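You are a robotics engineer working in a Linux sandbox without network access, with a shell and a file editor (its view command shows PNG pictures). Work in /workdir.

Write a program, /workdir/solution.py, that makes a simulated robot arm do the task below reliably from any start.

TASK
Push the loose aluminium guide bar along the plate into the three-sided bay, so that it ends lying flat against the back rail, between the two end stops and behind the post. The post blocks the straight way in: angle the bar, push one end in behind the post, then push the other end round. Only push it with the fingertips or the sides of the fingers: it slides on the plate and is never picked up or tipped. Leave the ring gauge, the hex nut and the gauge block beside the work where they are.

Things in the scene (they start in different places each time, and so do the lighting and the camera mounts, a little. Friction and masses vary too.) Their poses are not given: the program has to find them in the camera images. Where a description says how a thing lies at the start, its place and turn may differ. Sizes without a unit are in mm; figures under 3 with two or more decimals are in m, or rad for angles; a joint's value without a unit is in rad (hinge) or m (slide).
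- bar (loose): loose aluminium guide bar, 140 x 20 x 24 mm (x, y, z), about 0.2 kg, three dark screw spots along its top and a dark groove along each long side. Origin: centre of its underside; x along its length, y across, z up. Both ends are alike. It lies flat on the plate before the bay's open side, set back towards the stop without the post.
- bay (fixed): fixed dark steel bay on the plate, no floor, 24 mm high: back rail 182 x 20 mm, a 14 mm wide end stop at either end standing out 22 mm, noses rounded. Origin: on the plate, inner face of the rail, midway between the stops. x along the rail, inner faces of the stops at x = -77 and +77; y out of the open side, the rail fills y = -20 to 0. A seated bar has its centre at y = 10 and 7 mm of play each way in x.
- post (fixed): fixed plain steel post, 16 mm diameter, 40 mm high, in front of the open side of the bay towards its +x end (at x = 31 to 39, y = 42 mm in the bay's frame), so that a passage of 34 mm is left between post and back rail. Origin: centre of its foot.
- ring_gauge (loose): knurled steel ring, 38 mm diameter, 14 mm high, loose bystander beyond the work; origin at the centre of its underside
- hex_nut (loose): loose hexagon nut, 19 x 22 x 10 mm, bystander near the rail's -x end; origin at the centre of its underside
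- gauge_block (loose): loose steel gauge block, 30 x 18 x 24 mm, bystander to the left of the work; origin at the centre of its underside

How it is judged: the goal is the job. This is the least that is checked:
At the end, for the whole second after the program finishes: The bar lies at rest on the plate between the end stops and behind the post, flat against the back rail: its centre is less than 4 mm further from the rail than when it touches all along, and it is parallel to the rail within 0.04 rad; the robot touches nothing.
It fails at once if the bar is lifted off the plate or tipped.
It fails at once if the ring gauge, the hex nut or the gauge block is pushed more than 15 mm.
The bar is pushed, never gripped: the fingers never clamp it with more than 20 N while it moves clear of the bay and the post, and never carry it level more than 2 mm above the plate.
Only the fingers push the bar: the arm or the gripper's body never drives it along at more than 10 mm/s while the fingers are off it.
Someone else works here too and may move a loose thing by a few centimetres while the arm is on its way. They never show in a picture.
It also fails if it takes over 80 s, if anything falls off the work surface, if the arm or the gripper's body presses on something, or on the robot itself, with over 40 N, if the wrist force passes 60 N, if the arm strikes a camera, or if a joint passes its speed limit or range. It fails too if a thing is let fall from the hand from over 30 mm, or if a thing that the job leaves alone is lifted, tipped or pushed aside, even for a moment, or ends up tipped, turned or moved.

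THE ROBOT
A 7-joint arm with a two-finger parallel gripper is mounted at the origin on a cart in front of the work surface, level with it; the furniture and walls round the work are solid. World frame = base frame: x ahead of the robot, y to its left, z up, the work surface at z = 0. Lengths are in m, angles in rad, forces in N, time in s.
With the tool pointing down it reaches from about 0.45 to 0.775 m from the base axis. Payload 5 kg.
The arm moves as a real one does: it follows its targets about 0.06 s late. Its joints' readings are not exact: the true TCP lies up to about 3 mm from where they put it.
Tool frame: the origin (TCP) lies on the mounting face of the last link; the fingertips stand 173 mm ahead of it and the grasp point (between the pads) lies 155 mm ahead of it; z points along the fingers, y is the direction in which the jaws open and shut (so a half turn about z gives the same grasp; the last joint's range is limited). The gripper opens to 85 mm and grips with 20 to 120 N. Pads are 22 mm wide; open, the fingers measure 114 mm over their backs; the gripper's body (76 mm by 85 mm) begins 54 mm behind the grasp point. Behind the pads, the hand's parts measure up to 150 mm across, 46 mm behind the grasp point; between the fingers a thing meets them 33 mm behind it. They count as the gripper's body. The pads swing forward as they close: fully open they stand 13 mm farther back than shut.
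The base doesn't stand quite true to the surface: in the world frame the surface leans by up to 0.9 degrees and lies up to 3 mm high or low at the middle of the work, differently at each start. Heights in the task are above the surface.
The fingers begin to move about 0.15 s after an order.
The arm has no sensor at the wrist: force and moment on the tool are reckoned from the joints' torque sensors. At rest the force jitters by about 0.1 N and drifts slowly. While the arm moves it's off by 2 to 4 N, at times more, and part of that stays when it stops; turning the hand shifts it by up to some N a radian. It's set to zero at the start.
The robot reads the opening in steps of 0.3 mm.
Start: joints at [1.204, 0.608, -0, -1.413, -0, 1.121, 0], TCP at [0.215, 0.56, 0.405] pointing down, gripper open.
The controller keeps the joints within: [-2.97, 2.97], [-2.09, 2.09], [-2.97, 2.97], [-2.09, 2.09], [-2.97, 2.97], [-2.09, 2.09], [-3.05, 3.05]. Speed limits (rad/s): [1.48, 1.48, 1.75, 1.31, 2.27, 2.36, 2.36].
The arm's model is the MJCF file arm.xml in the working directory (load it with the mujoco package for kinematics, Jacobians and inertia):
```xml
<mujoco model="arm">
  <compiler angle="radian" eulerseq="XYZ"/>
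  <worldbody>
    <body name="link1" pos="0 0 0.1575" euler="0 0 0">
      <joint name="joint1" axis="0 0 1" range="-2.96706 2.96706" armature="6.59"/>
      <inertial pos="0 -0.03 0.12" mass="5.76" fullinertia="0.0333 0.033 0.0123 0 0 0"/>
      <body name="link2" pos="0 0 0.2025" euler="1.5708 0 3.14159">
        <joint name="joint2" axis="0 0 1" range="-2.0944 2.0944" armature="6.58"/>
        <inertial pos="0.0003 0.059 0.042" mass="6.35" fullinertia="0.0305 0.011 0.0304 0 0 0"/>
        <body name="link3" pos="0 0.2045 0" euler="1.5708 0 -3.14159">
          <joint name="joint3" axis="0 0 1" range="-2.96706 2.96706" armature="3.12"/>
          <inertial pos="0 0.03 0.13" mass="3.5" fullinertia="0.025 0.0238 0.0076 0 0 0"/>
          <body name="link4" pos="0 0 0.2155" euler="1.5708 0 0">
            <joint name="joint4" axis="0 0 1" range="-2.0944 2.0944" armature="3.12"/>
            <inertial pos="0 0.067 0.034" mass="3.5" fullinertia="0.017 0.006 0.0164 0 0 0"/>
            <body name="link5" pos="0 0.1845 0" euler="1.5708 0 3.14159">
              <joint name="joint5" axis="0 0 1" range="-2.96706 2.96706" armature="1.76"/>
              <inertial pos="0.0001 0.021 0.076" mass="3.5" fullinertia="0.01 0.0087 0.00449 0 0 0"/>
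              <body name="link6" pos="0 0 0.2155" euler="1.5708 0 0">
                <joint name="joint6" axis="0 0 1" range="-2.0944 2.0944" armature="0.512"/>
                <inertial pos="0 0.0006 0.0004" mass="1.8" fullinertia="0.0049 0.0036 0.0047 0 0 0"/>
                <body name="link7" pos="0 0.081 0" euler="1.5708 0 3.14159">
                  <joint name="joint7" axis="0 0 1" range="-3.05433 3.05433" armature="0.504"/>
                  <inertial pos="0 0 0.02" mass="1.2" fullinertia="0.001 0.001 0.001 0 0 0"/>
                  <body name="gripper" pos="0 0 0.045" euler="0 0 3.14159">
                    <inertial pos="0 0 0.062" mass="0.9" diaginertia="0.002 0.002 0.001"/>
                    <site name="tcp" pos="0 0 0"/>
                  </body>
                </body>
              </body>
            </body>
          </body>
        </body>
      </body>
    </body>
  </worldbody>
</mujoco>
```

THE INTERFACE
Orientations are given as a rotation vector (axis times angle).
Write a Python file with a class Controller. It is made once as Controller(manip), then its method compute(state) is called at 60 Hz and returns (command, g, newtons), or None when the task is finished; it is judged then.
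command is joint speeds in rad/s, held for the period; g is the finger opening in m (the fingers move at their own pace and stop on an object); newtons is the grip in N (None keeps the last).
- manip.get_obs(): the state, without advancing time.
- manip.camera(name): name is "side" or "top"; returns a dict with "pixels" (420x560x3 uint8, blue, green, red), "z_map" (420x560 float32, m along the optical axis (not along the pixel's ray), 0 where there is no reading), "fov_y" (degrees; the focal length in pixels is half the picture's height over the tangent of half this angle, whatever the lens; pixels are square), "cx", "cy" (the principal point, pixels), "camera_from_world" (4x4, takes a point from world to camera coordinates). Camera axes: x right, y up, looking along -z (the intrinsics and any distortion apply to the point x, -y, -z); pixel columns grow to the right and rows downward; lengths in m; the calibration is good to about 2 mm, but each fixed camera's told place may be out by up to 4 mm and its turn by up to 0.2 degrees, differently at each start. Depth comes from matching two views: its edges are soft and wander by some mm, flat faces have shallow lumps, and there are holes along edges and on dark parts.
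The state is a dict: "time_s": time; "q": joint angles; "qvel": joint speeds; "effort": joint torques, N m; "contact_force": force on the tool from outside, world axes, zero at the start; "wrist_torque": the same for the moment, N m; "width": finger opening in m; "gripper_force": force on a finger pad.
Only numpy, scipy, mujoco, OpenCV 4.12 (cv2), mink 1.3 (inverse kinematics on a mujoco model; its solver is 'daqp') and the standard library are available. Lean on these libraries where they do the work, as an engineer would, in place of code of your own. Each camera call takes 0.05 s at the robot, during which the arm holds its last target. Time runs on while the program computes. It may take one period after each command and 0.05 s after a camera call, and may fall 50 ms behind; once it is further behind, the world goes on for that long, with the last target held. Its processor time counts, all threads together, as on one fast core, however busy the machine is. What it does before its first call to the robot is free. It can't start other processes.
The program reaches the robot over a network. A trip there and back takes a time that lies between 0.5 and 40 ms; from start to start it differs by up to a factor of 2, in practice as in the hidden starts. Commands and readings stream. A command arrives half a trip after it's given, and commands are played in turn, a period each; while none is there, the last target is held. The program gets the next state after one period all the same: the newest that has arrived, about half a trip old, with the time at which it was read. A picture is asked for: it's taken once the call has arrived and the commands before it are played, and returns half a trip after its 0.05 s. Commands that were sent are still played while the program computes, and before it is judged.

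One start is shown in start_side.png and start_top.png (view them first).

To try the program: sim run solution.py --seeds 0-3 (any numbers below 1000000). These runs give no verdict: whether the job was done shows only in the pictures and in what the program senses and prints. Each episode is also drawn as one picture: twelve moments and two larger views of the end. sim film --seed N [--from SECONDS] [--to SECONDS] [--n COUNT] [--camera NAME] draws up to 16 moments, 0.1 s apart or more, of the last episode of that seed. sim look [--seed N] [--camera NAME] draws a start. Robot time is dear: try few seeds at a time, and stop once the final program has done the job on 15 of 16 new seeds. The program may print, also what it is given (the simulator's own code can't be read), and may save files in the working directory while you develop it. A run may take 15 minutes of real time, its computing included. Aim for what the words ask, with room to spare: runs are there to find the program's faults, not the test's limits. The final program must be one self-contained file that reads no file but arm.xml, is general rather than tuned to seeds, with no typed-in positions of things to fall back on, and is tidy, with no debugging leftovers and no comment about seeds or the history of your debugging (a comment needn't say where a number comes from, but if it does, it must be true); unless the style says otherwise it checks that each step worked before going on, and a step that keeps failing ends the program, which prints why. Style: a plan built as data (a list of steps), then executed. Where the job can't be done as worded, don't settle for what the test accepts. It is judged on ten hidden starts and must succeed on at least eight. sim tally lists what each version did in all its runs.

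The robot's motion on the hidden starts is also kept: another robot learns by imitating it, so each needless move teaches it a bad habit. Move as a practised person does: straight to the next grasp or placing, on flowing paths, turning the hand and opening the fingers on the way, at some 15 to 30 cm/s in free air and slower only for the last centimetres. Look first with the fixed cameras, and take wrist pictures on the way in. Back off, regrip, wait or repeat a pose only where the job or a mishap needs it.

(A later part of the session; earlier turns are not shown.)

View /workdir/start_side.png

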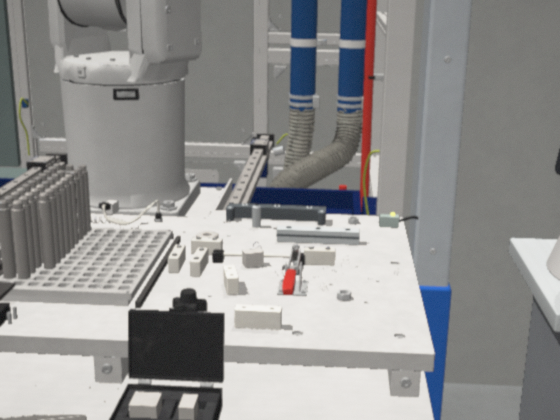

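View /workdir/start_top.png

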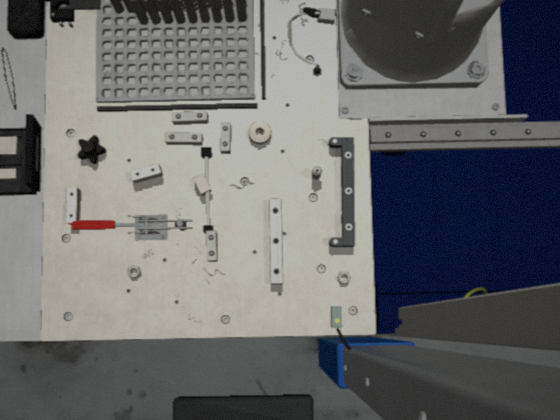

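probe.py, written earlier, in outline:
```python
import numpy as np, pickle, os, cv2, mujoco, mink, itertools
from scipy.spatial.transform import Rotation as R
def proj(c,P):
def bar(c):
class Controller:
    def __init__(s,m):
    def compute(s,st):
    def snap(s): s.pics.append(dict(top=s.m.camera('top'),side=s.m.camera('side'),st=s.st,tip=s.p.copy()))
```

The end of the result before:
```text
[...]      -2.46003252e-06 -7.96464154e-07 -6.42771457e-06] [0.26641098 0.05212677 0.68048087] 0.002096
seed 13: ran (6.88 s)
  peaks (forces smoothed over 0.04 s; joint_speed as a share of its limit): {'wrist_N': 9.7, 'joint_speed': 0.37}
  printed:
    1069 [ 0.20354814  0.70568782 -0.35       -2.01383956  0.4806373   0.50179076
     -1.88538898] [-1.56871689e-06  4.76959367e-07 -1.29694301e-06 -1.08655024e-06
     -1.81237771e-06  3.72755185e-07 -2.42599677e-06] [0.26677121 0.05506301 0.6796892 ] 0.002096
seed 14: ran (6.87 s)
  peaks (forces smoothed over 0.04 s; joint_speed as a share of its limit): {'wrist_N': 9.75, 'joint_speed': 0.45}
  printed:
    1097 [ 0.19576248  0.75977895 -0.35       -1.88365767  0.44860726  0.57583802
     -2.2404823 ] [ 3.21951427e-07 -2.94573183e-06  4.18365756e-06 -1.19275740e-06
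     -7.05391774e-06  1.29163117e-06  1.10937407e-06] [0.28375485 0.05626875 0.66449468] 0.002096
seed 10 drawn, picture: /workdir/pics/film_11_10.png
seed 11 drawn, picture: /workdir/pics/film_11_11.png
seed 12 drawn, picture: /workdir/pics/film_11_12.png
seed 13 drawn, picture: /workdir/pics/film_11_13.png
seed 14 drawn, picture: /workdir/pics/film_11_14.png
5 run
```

```bash
cd /workdir; cat > v4.py <<'E'
import pickle,glob,cv2,numpy as np
from probe import bar
np.set_printoptions(precision=3,suppress=True,linewidth=200)
rows=[];sd=[]
for f in sorted(glob.glob('data/p*.pkl')):
    pics,log=pickle.load(open(f,'rb'))
    print(f)
    for p in pics: print('  %.2f'%p['st']['time_s'],p['tip'],bar(p['top']),p['st']['contact_force'])
    rows.append(np.hstack([cv2.resize(pics[i]['top']['pixels'][100:340,170:400],None,fx=1.4,fy=1.4) for i in(0,3,5,6,7,9)]))
    sd.append(np.hstack([cv2.resize(pics[i]['side']['pixels'][150:280,190:420],None,fx=4,fy=4,interpolation=cv2.INTER_CUBIC) for i in(10,11)]))
cv2.imwrite('a.png',np.vstack(rows));cv2.imwrite('b.png',np.vstack(sd[:3]))
E
python v4.py
```

View /workdir/a.png

View /workdir/b.png

View /workdir/pics/film_11_10.png

```text
data/p1063.pkl
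  0.00 [0.215 0.56  0.405] (array([ 0.532, -0.1  ]), np.float64(0.12062366858010279)) [0. 0. 0.]
  0.44 [0.24  0.548 0.399] (array([ 0.532, -0.1  ]), np.float64(0.12062366858010279)) [-4.112 -0.34   0.016]
  0.88 [0.301 0.509 0.383] (array([ 0.532, -0.1  ]), np.float64(0.12062366858010279)) [-3.379  0.955 -0.722]
  1.32 [0.38  0.441 0.36 ] (array([ 0.532, -0.1  ]), np.float64(0.12062366858010279)) [-2.413  0.345  0.854]
  1.75 [0.455 0.345 0.333] (array([ 0.532, -0.1  ]), np.float64(0.12062366858010279)) [-0.788  0.792  0.633]
  2.19 [0.51  0.233 0.305] (array([ 0.532, -0.1  ]), np.float64(0.12062366858010279)) [-1.113  0.826  0.292]
  2.62 [0.536 0.119 0.278] (array([ 0.532, -0.1  ]), np.float64(0.12062366858010279)) [-0.128  2.462  1.498]
  3.07 [0.54  0.022 0.255] (array([ 0.532, -0.1  ]), np.float64(0.12062366858010279)) [0.49  0.623 0.068]
  3.51 [ 0.532 -0.043  0.239] None [ 0.492  0.693 -0.349]
  3.94 [ 0.528 -0.067  0.233] None [0.827 0.614 0.098]
  4.55 [ 0.528 -0.067  0.203] None [-1.468 -1.105  0.576]
  5.48 [ 0.528 -0.067  0.203] None [-2.295 -1.131  0.673]
data/p1064.pkl
  0.00 [0.215 0.56  0.405] (array([ 0.456, -0.093]), np.float64(-0.18164883000001203)) [0. 0. 0.]
  0.43 [0.239 0.545 0.399] (array([ 0.456, -0.093]), np.float64(-0.18164883000001203)) [-1.446 -0.583 -0.091]
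  0.88 [0.297 0.502 0.383] (array([ 0.456, -0.093]), np.float64(-0.18164883000001203)) [-1.674 -0.399  0.432]
  1.31 [0.37  0.428 0.36 ] (array([ 0.456, -0.093]), np.float64(-0.18164883000001203)) [-0.284  1.16   1.093]
  1.74 [0.434 0.328 0.333] (array([ 0.456, -0.093]), np.float64(-0.18164883000001203)) [-1.419  2.659  1.713]
  2.18 [0.475 0.216 0.305] (array([ 0.456, -0.093]), np.float64(-0.18164883000001203)) [0.158 1.424 1.468]
  2.62 [0.489 0.107 0.278] (array([ 0.456, -0.093]), np.float64(-0.18164883000001203)) [1.451 0.314 2.048]
  3.05 [0.482 0.018 0.255] None [0.667 0.426 0.758]
  3.48 [ 0.469 -0.04   0.239] None [0.555 0.643 0.881]
  3.92 [ 0.462 -0.061  0.233] None [-0.658  0.939  1.16 ]
  4.53 [ 0.462 -0.061  0.203] None [1.104 1.17  0.988]
  5.46 [ 0.462 -0.061  0.203] None [ 1.699 -0.502  2.372]
data/p1067.pkl
  0.00 [0.215 0.56  0.405] (array([ 0.416, -0.071]), np.float64(-0.3564369522201964)) [0. 0. 0.]
  0.43 [0.238 0.545 0.399] (array([ 0.416, -0.071]), np.float64(-0.3564369522201964)) [-4.386  1.738  0.169]
  0.88 [0.293 0.5   0.383] (array([ 0.416, -0.071]), np.float64(-0.3564369522201964)) [-2.34   1.767 -0.852]
  1.31 [0.36  0.425 0.36 ] (array([ 0.416, -0.071]), np.float64(-0.3564369522201964)) [-1.38   4.013  0.031]
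  1.74 [0.419 0.327 0.333] (array([ 0.416, -0.071]), np.float64(-0.3564369522201964)) [-3.457  2.134 -0.077]
  2.18 [0.454 0.218 0.305] (array([ 0.416, -0.071]), np.float64(-0.3564369522201964)) [-2.886  2.112  1.094]
  2.62 [0.464 0.115 0.278] (array([ 0.416, -0.071]), np.float64(-0.3564369522201964)) [-1.145  2.621  0.876]
  3.06 [0.455 0.032 0.255] (array([ 0.416, -0.071]), np.float64(-0.3564369522201964)) [-0.697  1.368 -0.787]
  3.49 [ 0.44  -0.022  0.239] None [-1.949  2.494  0.698]
  3.92 [ 0.433 -0.041  0.233] None [-2.999  1.805 -0.501]
  4.53 [ 0.433 -0.041  0.203] None [-3.507  1.671  0.159]
  5.47 [ 0.433 -0.041  0.203] None [-3.709  1.28   0.971]
data/p1069.pkl
  0.00 [0.215 0.56  0.405] (array([ 0.43 , -0.069]), np.float64(-0.18164883000001195)) [0. 0. 0.]
  0.43 [0.237 0.545 0.399] (array([ 0.43 , -0.069]), np.float64(-0.18164883000001195)) [0.02  2.744 1.956]
  0.88 [0.293 0.5   0.383] (array([ 0.43 , -0.069]), np.float64(-0.18164883000001195)) [ 0.314  3.517 -0.284]
  1.31 [0.36  0.426 0.36 ] (array([ 0.43 , -0.069]), np.float64(-0.18164883000001195)) [-0.439  3.527  0.694]
  1.75 [0.418 0.329 0.333] (array([ 0.43 , -0.069]), np.float64(-0.18164883000001195)) [1.348 1.559 0.228]
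  2.18 [0.454 0.221 0.305] (array([ 0.43 , -0.069]), np.float64(-0.18164883000001195)) [2.043 2.212 1.215]
  2.62 [0.465 0.119 0.278] (array([ 0.43 , -0.069]), np.float64(-0.18164883000001195)) [2.119 1.645 1.267]
  3.06 [0.457 0.036 0.255] (array([ 0.43 , -0.069]), np.float64(-0.18164883000001195)) [1.344 2.113 1.222]
  3.50 [ 0.443 -0.017  0.239] None [1.17  0.67  0.655]
  3.93 [ 0.436 -0.037  0.233] None [2.007 1.767 1.375]
  4.54 [ 0.436 -0.037  0.203] None [1.02  1.664 1.478]
  5.47 [ 0.436 -0.037  0.203] None [1.12  1.992 1.907]
data/p1097.pkl
  0.00 [0.215 0.56  0.405] (array([ 0.488, -0.07 ]), np.float64(0.2230309683715581)) [0. 0. 0.]
  0.43 [0.238 0.546 0.399] (array([ 0.488, -0.07 ]), np.float64(0.2230309683715581)) [-1.658  2.518 -0.565]
  0.88 [0.295 0.505 0.383] (array([ 0.487, -0.07 ]), np.float64(0.2208287697293482)) [-2.647  2.545 -1.022]
  1.31 [0.366 0.436 0.36 ] (array([ 0.488, -0.07 ]), np.float64(0.2230309683715581)) [-0.774  3.464  0.423]
  1.74 [0.432 0.342 0.333] (array([ 0.488, -0.07 ]), np.float64(0.2230309683715581)) [-0.743  1.451  1.328]
  2.18 [0.477 0.234 0.305] (array([ 0.488, -0.07 ]), np.float64(0.2230309683715581)) [-1.962  0.975 -1.8  ]
  2.62 [0.496 0.129 0.278] (array([ 0.488, -0.07 ]), np.float64(0.2230309683715581)) [-0.123  3.509 -0.893]
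  3.05 [0.495 0.041 0.255] (array([ 0.488, -0.07 ]), np.float64(0.2230309683715581)) [-0.819  2.812 -1.775]
  3.49 [ 0.485 -0.017  0.239] None [ 0.115  0.183 -0.845]
  3.92 [ 0.48  -0.038  0.233] None [-0.228  3.108 -0.039]
  4.53 [ 0.48  -0.038  0.203] None [-0.555  1.083  0.926]
  5.46 [ 0.48  -0.038  0.203] None [-0.124  1.201  1.003]
```

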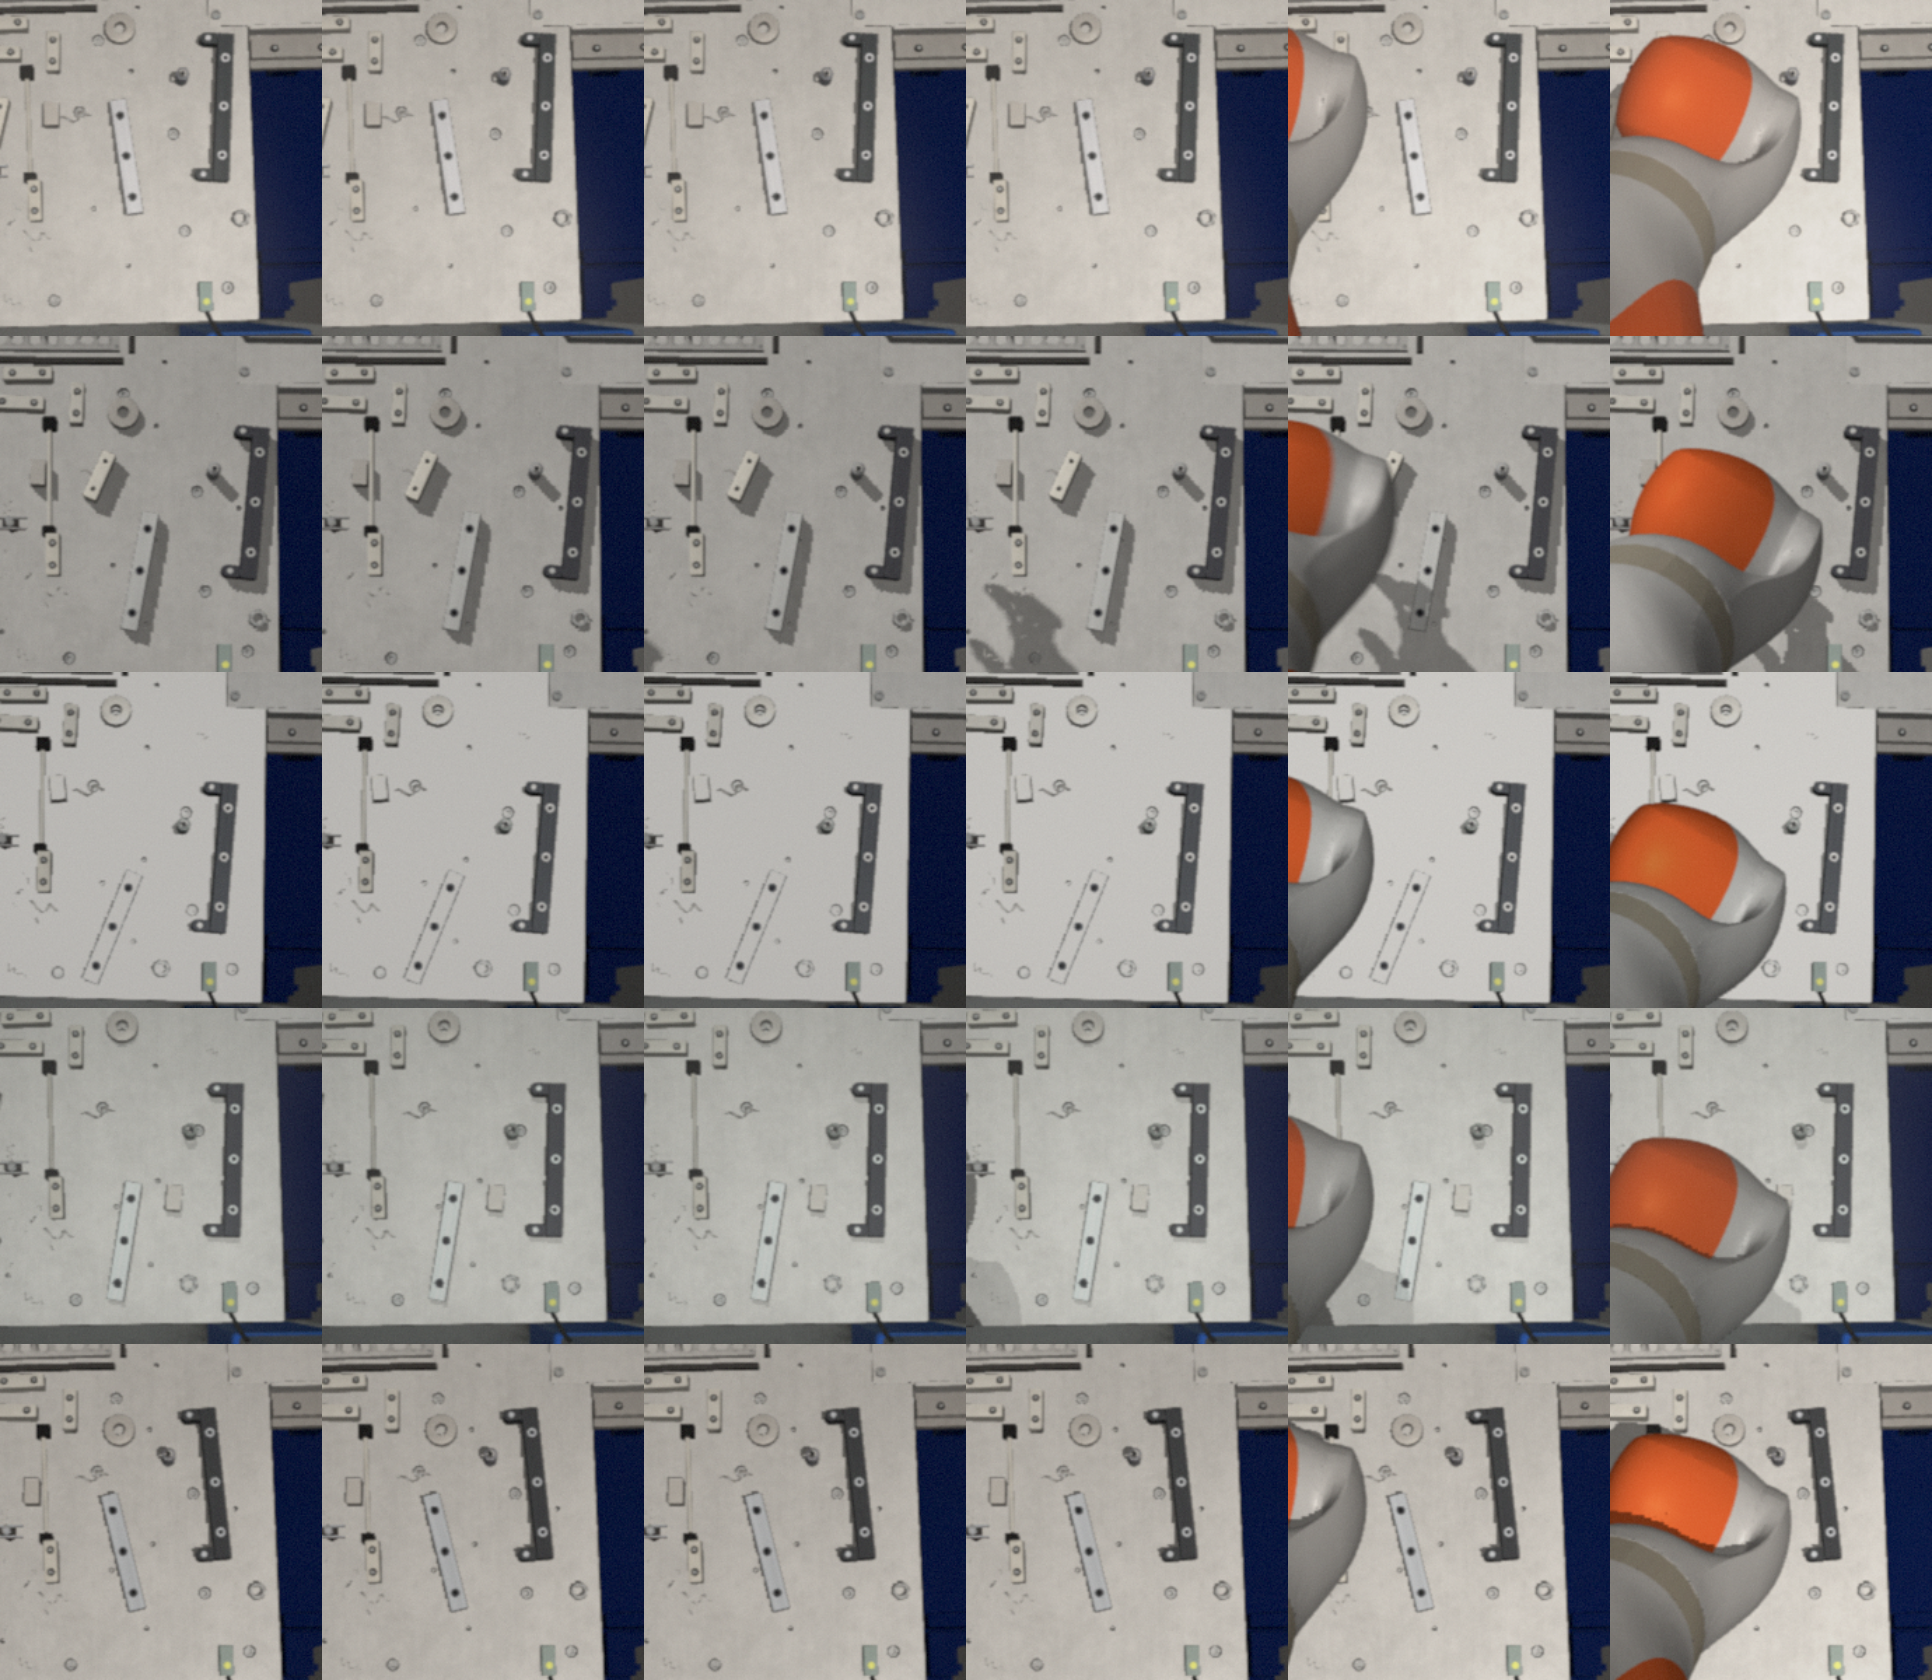

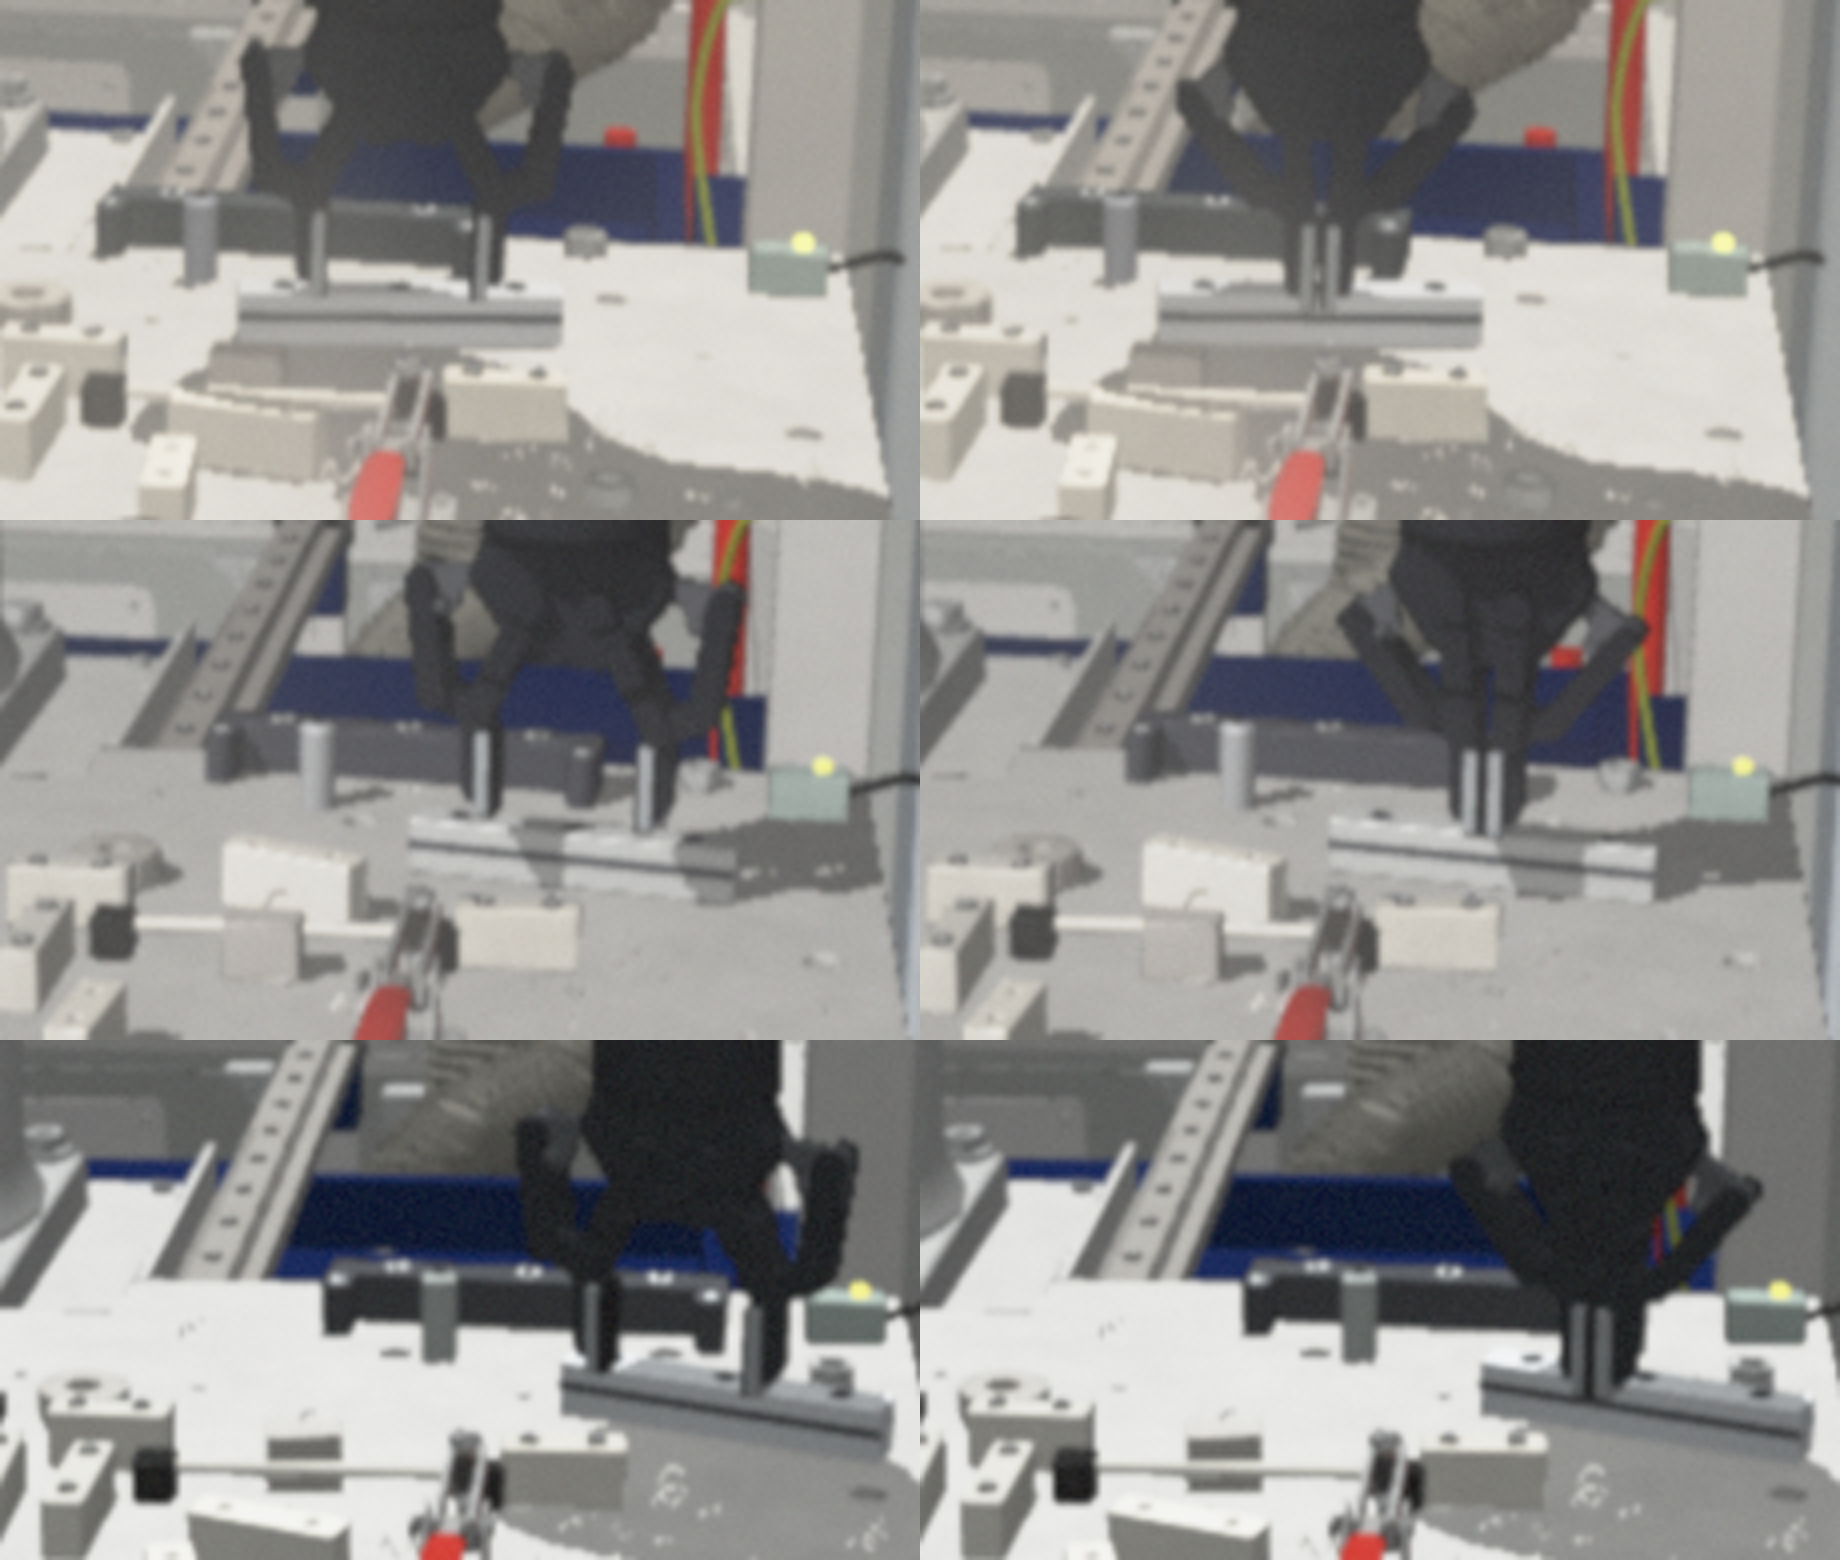

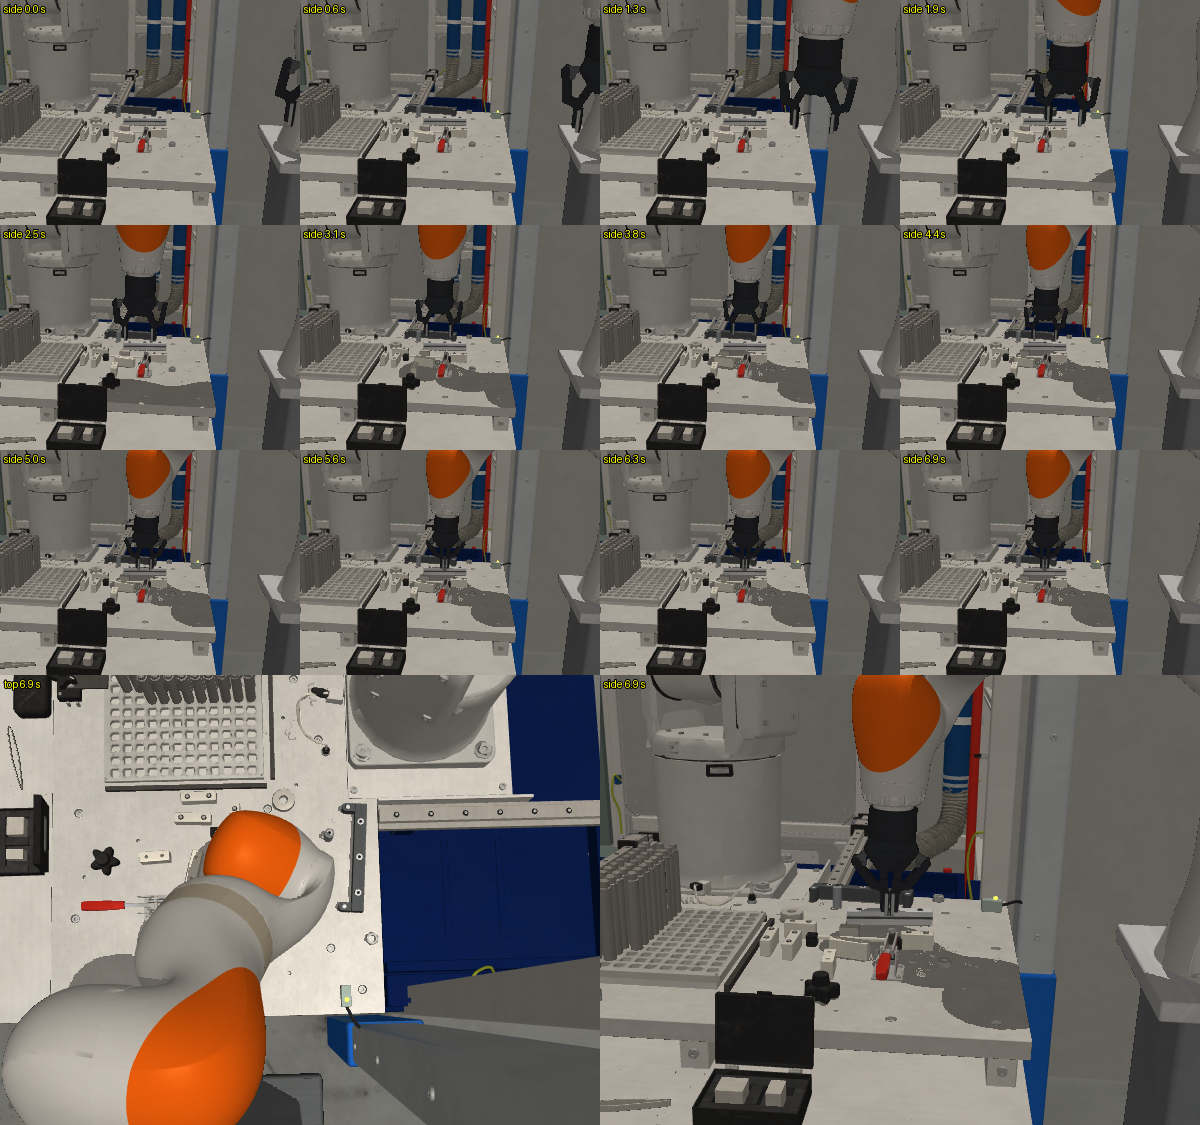

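```bash
cd /workdir; mkdir -p looks; time (for s in $(seq 12 59); do p=$(sim look --seed $s --camera top | awk '{print $2}'); cp $p looks/$s.png; done); python - <<'E'
import cv2,numpy as np
print(cv2.imread('looks/12.png').shape)
for k,name in((12,'a'),(36,'b')):
    ims=[]
    for s in range(k,k+24):
        im=cv2.imread(f'looks/{s}.png');f=im.shape[0]/420
        im=cv2.resize(im[int(95*f):int(345*f),int(170*f):int(400*f)],(322,350));cv2.putText(im,str(s),(5,340),0,.8,(0,0,255),2);ims.append(im)
    cv2.imwrite(name+'.png',np.vstack([np.hstack(ims[i:i+6]) for i in range(0,24,6)]))
E
```

View /workdir/a.png

View /workdir/b.png

```text
(420, 560, 3)

real	3m54.610s
user	0m3.208s
sys	0m1.352s
```

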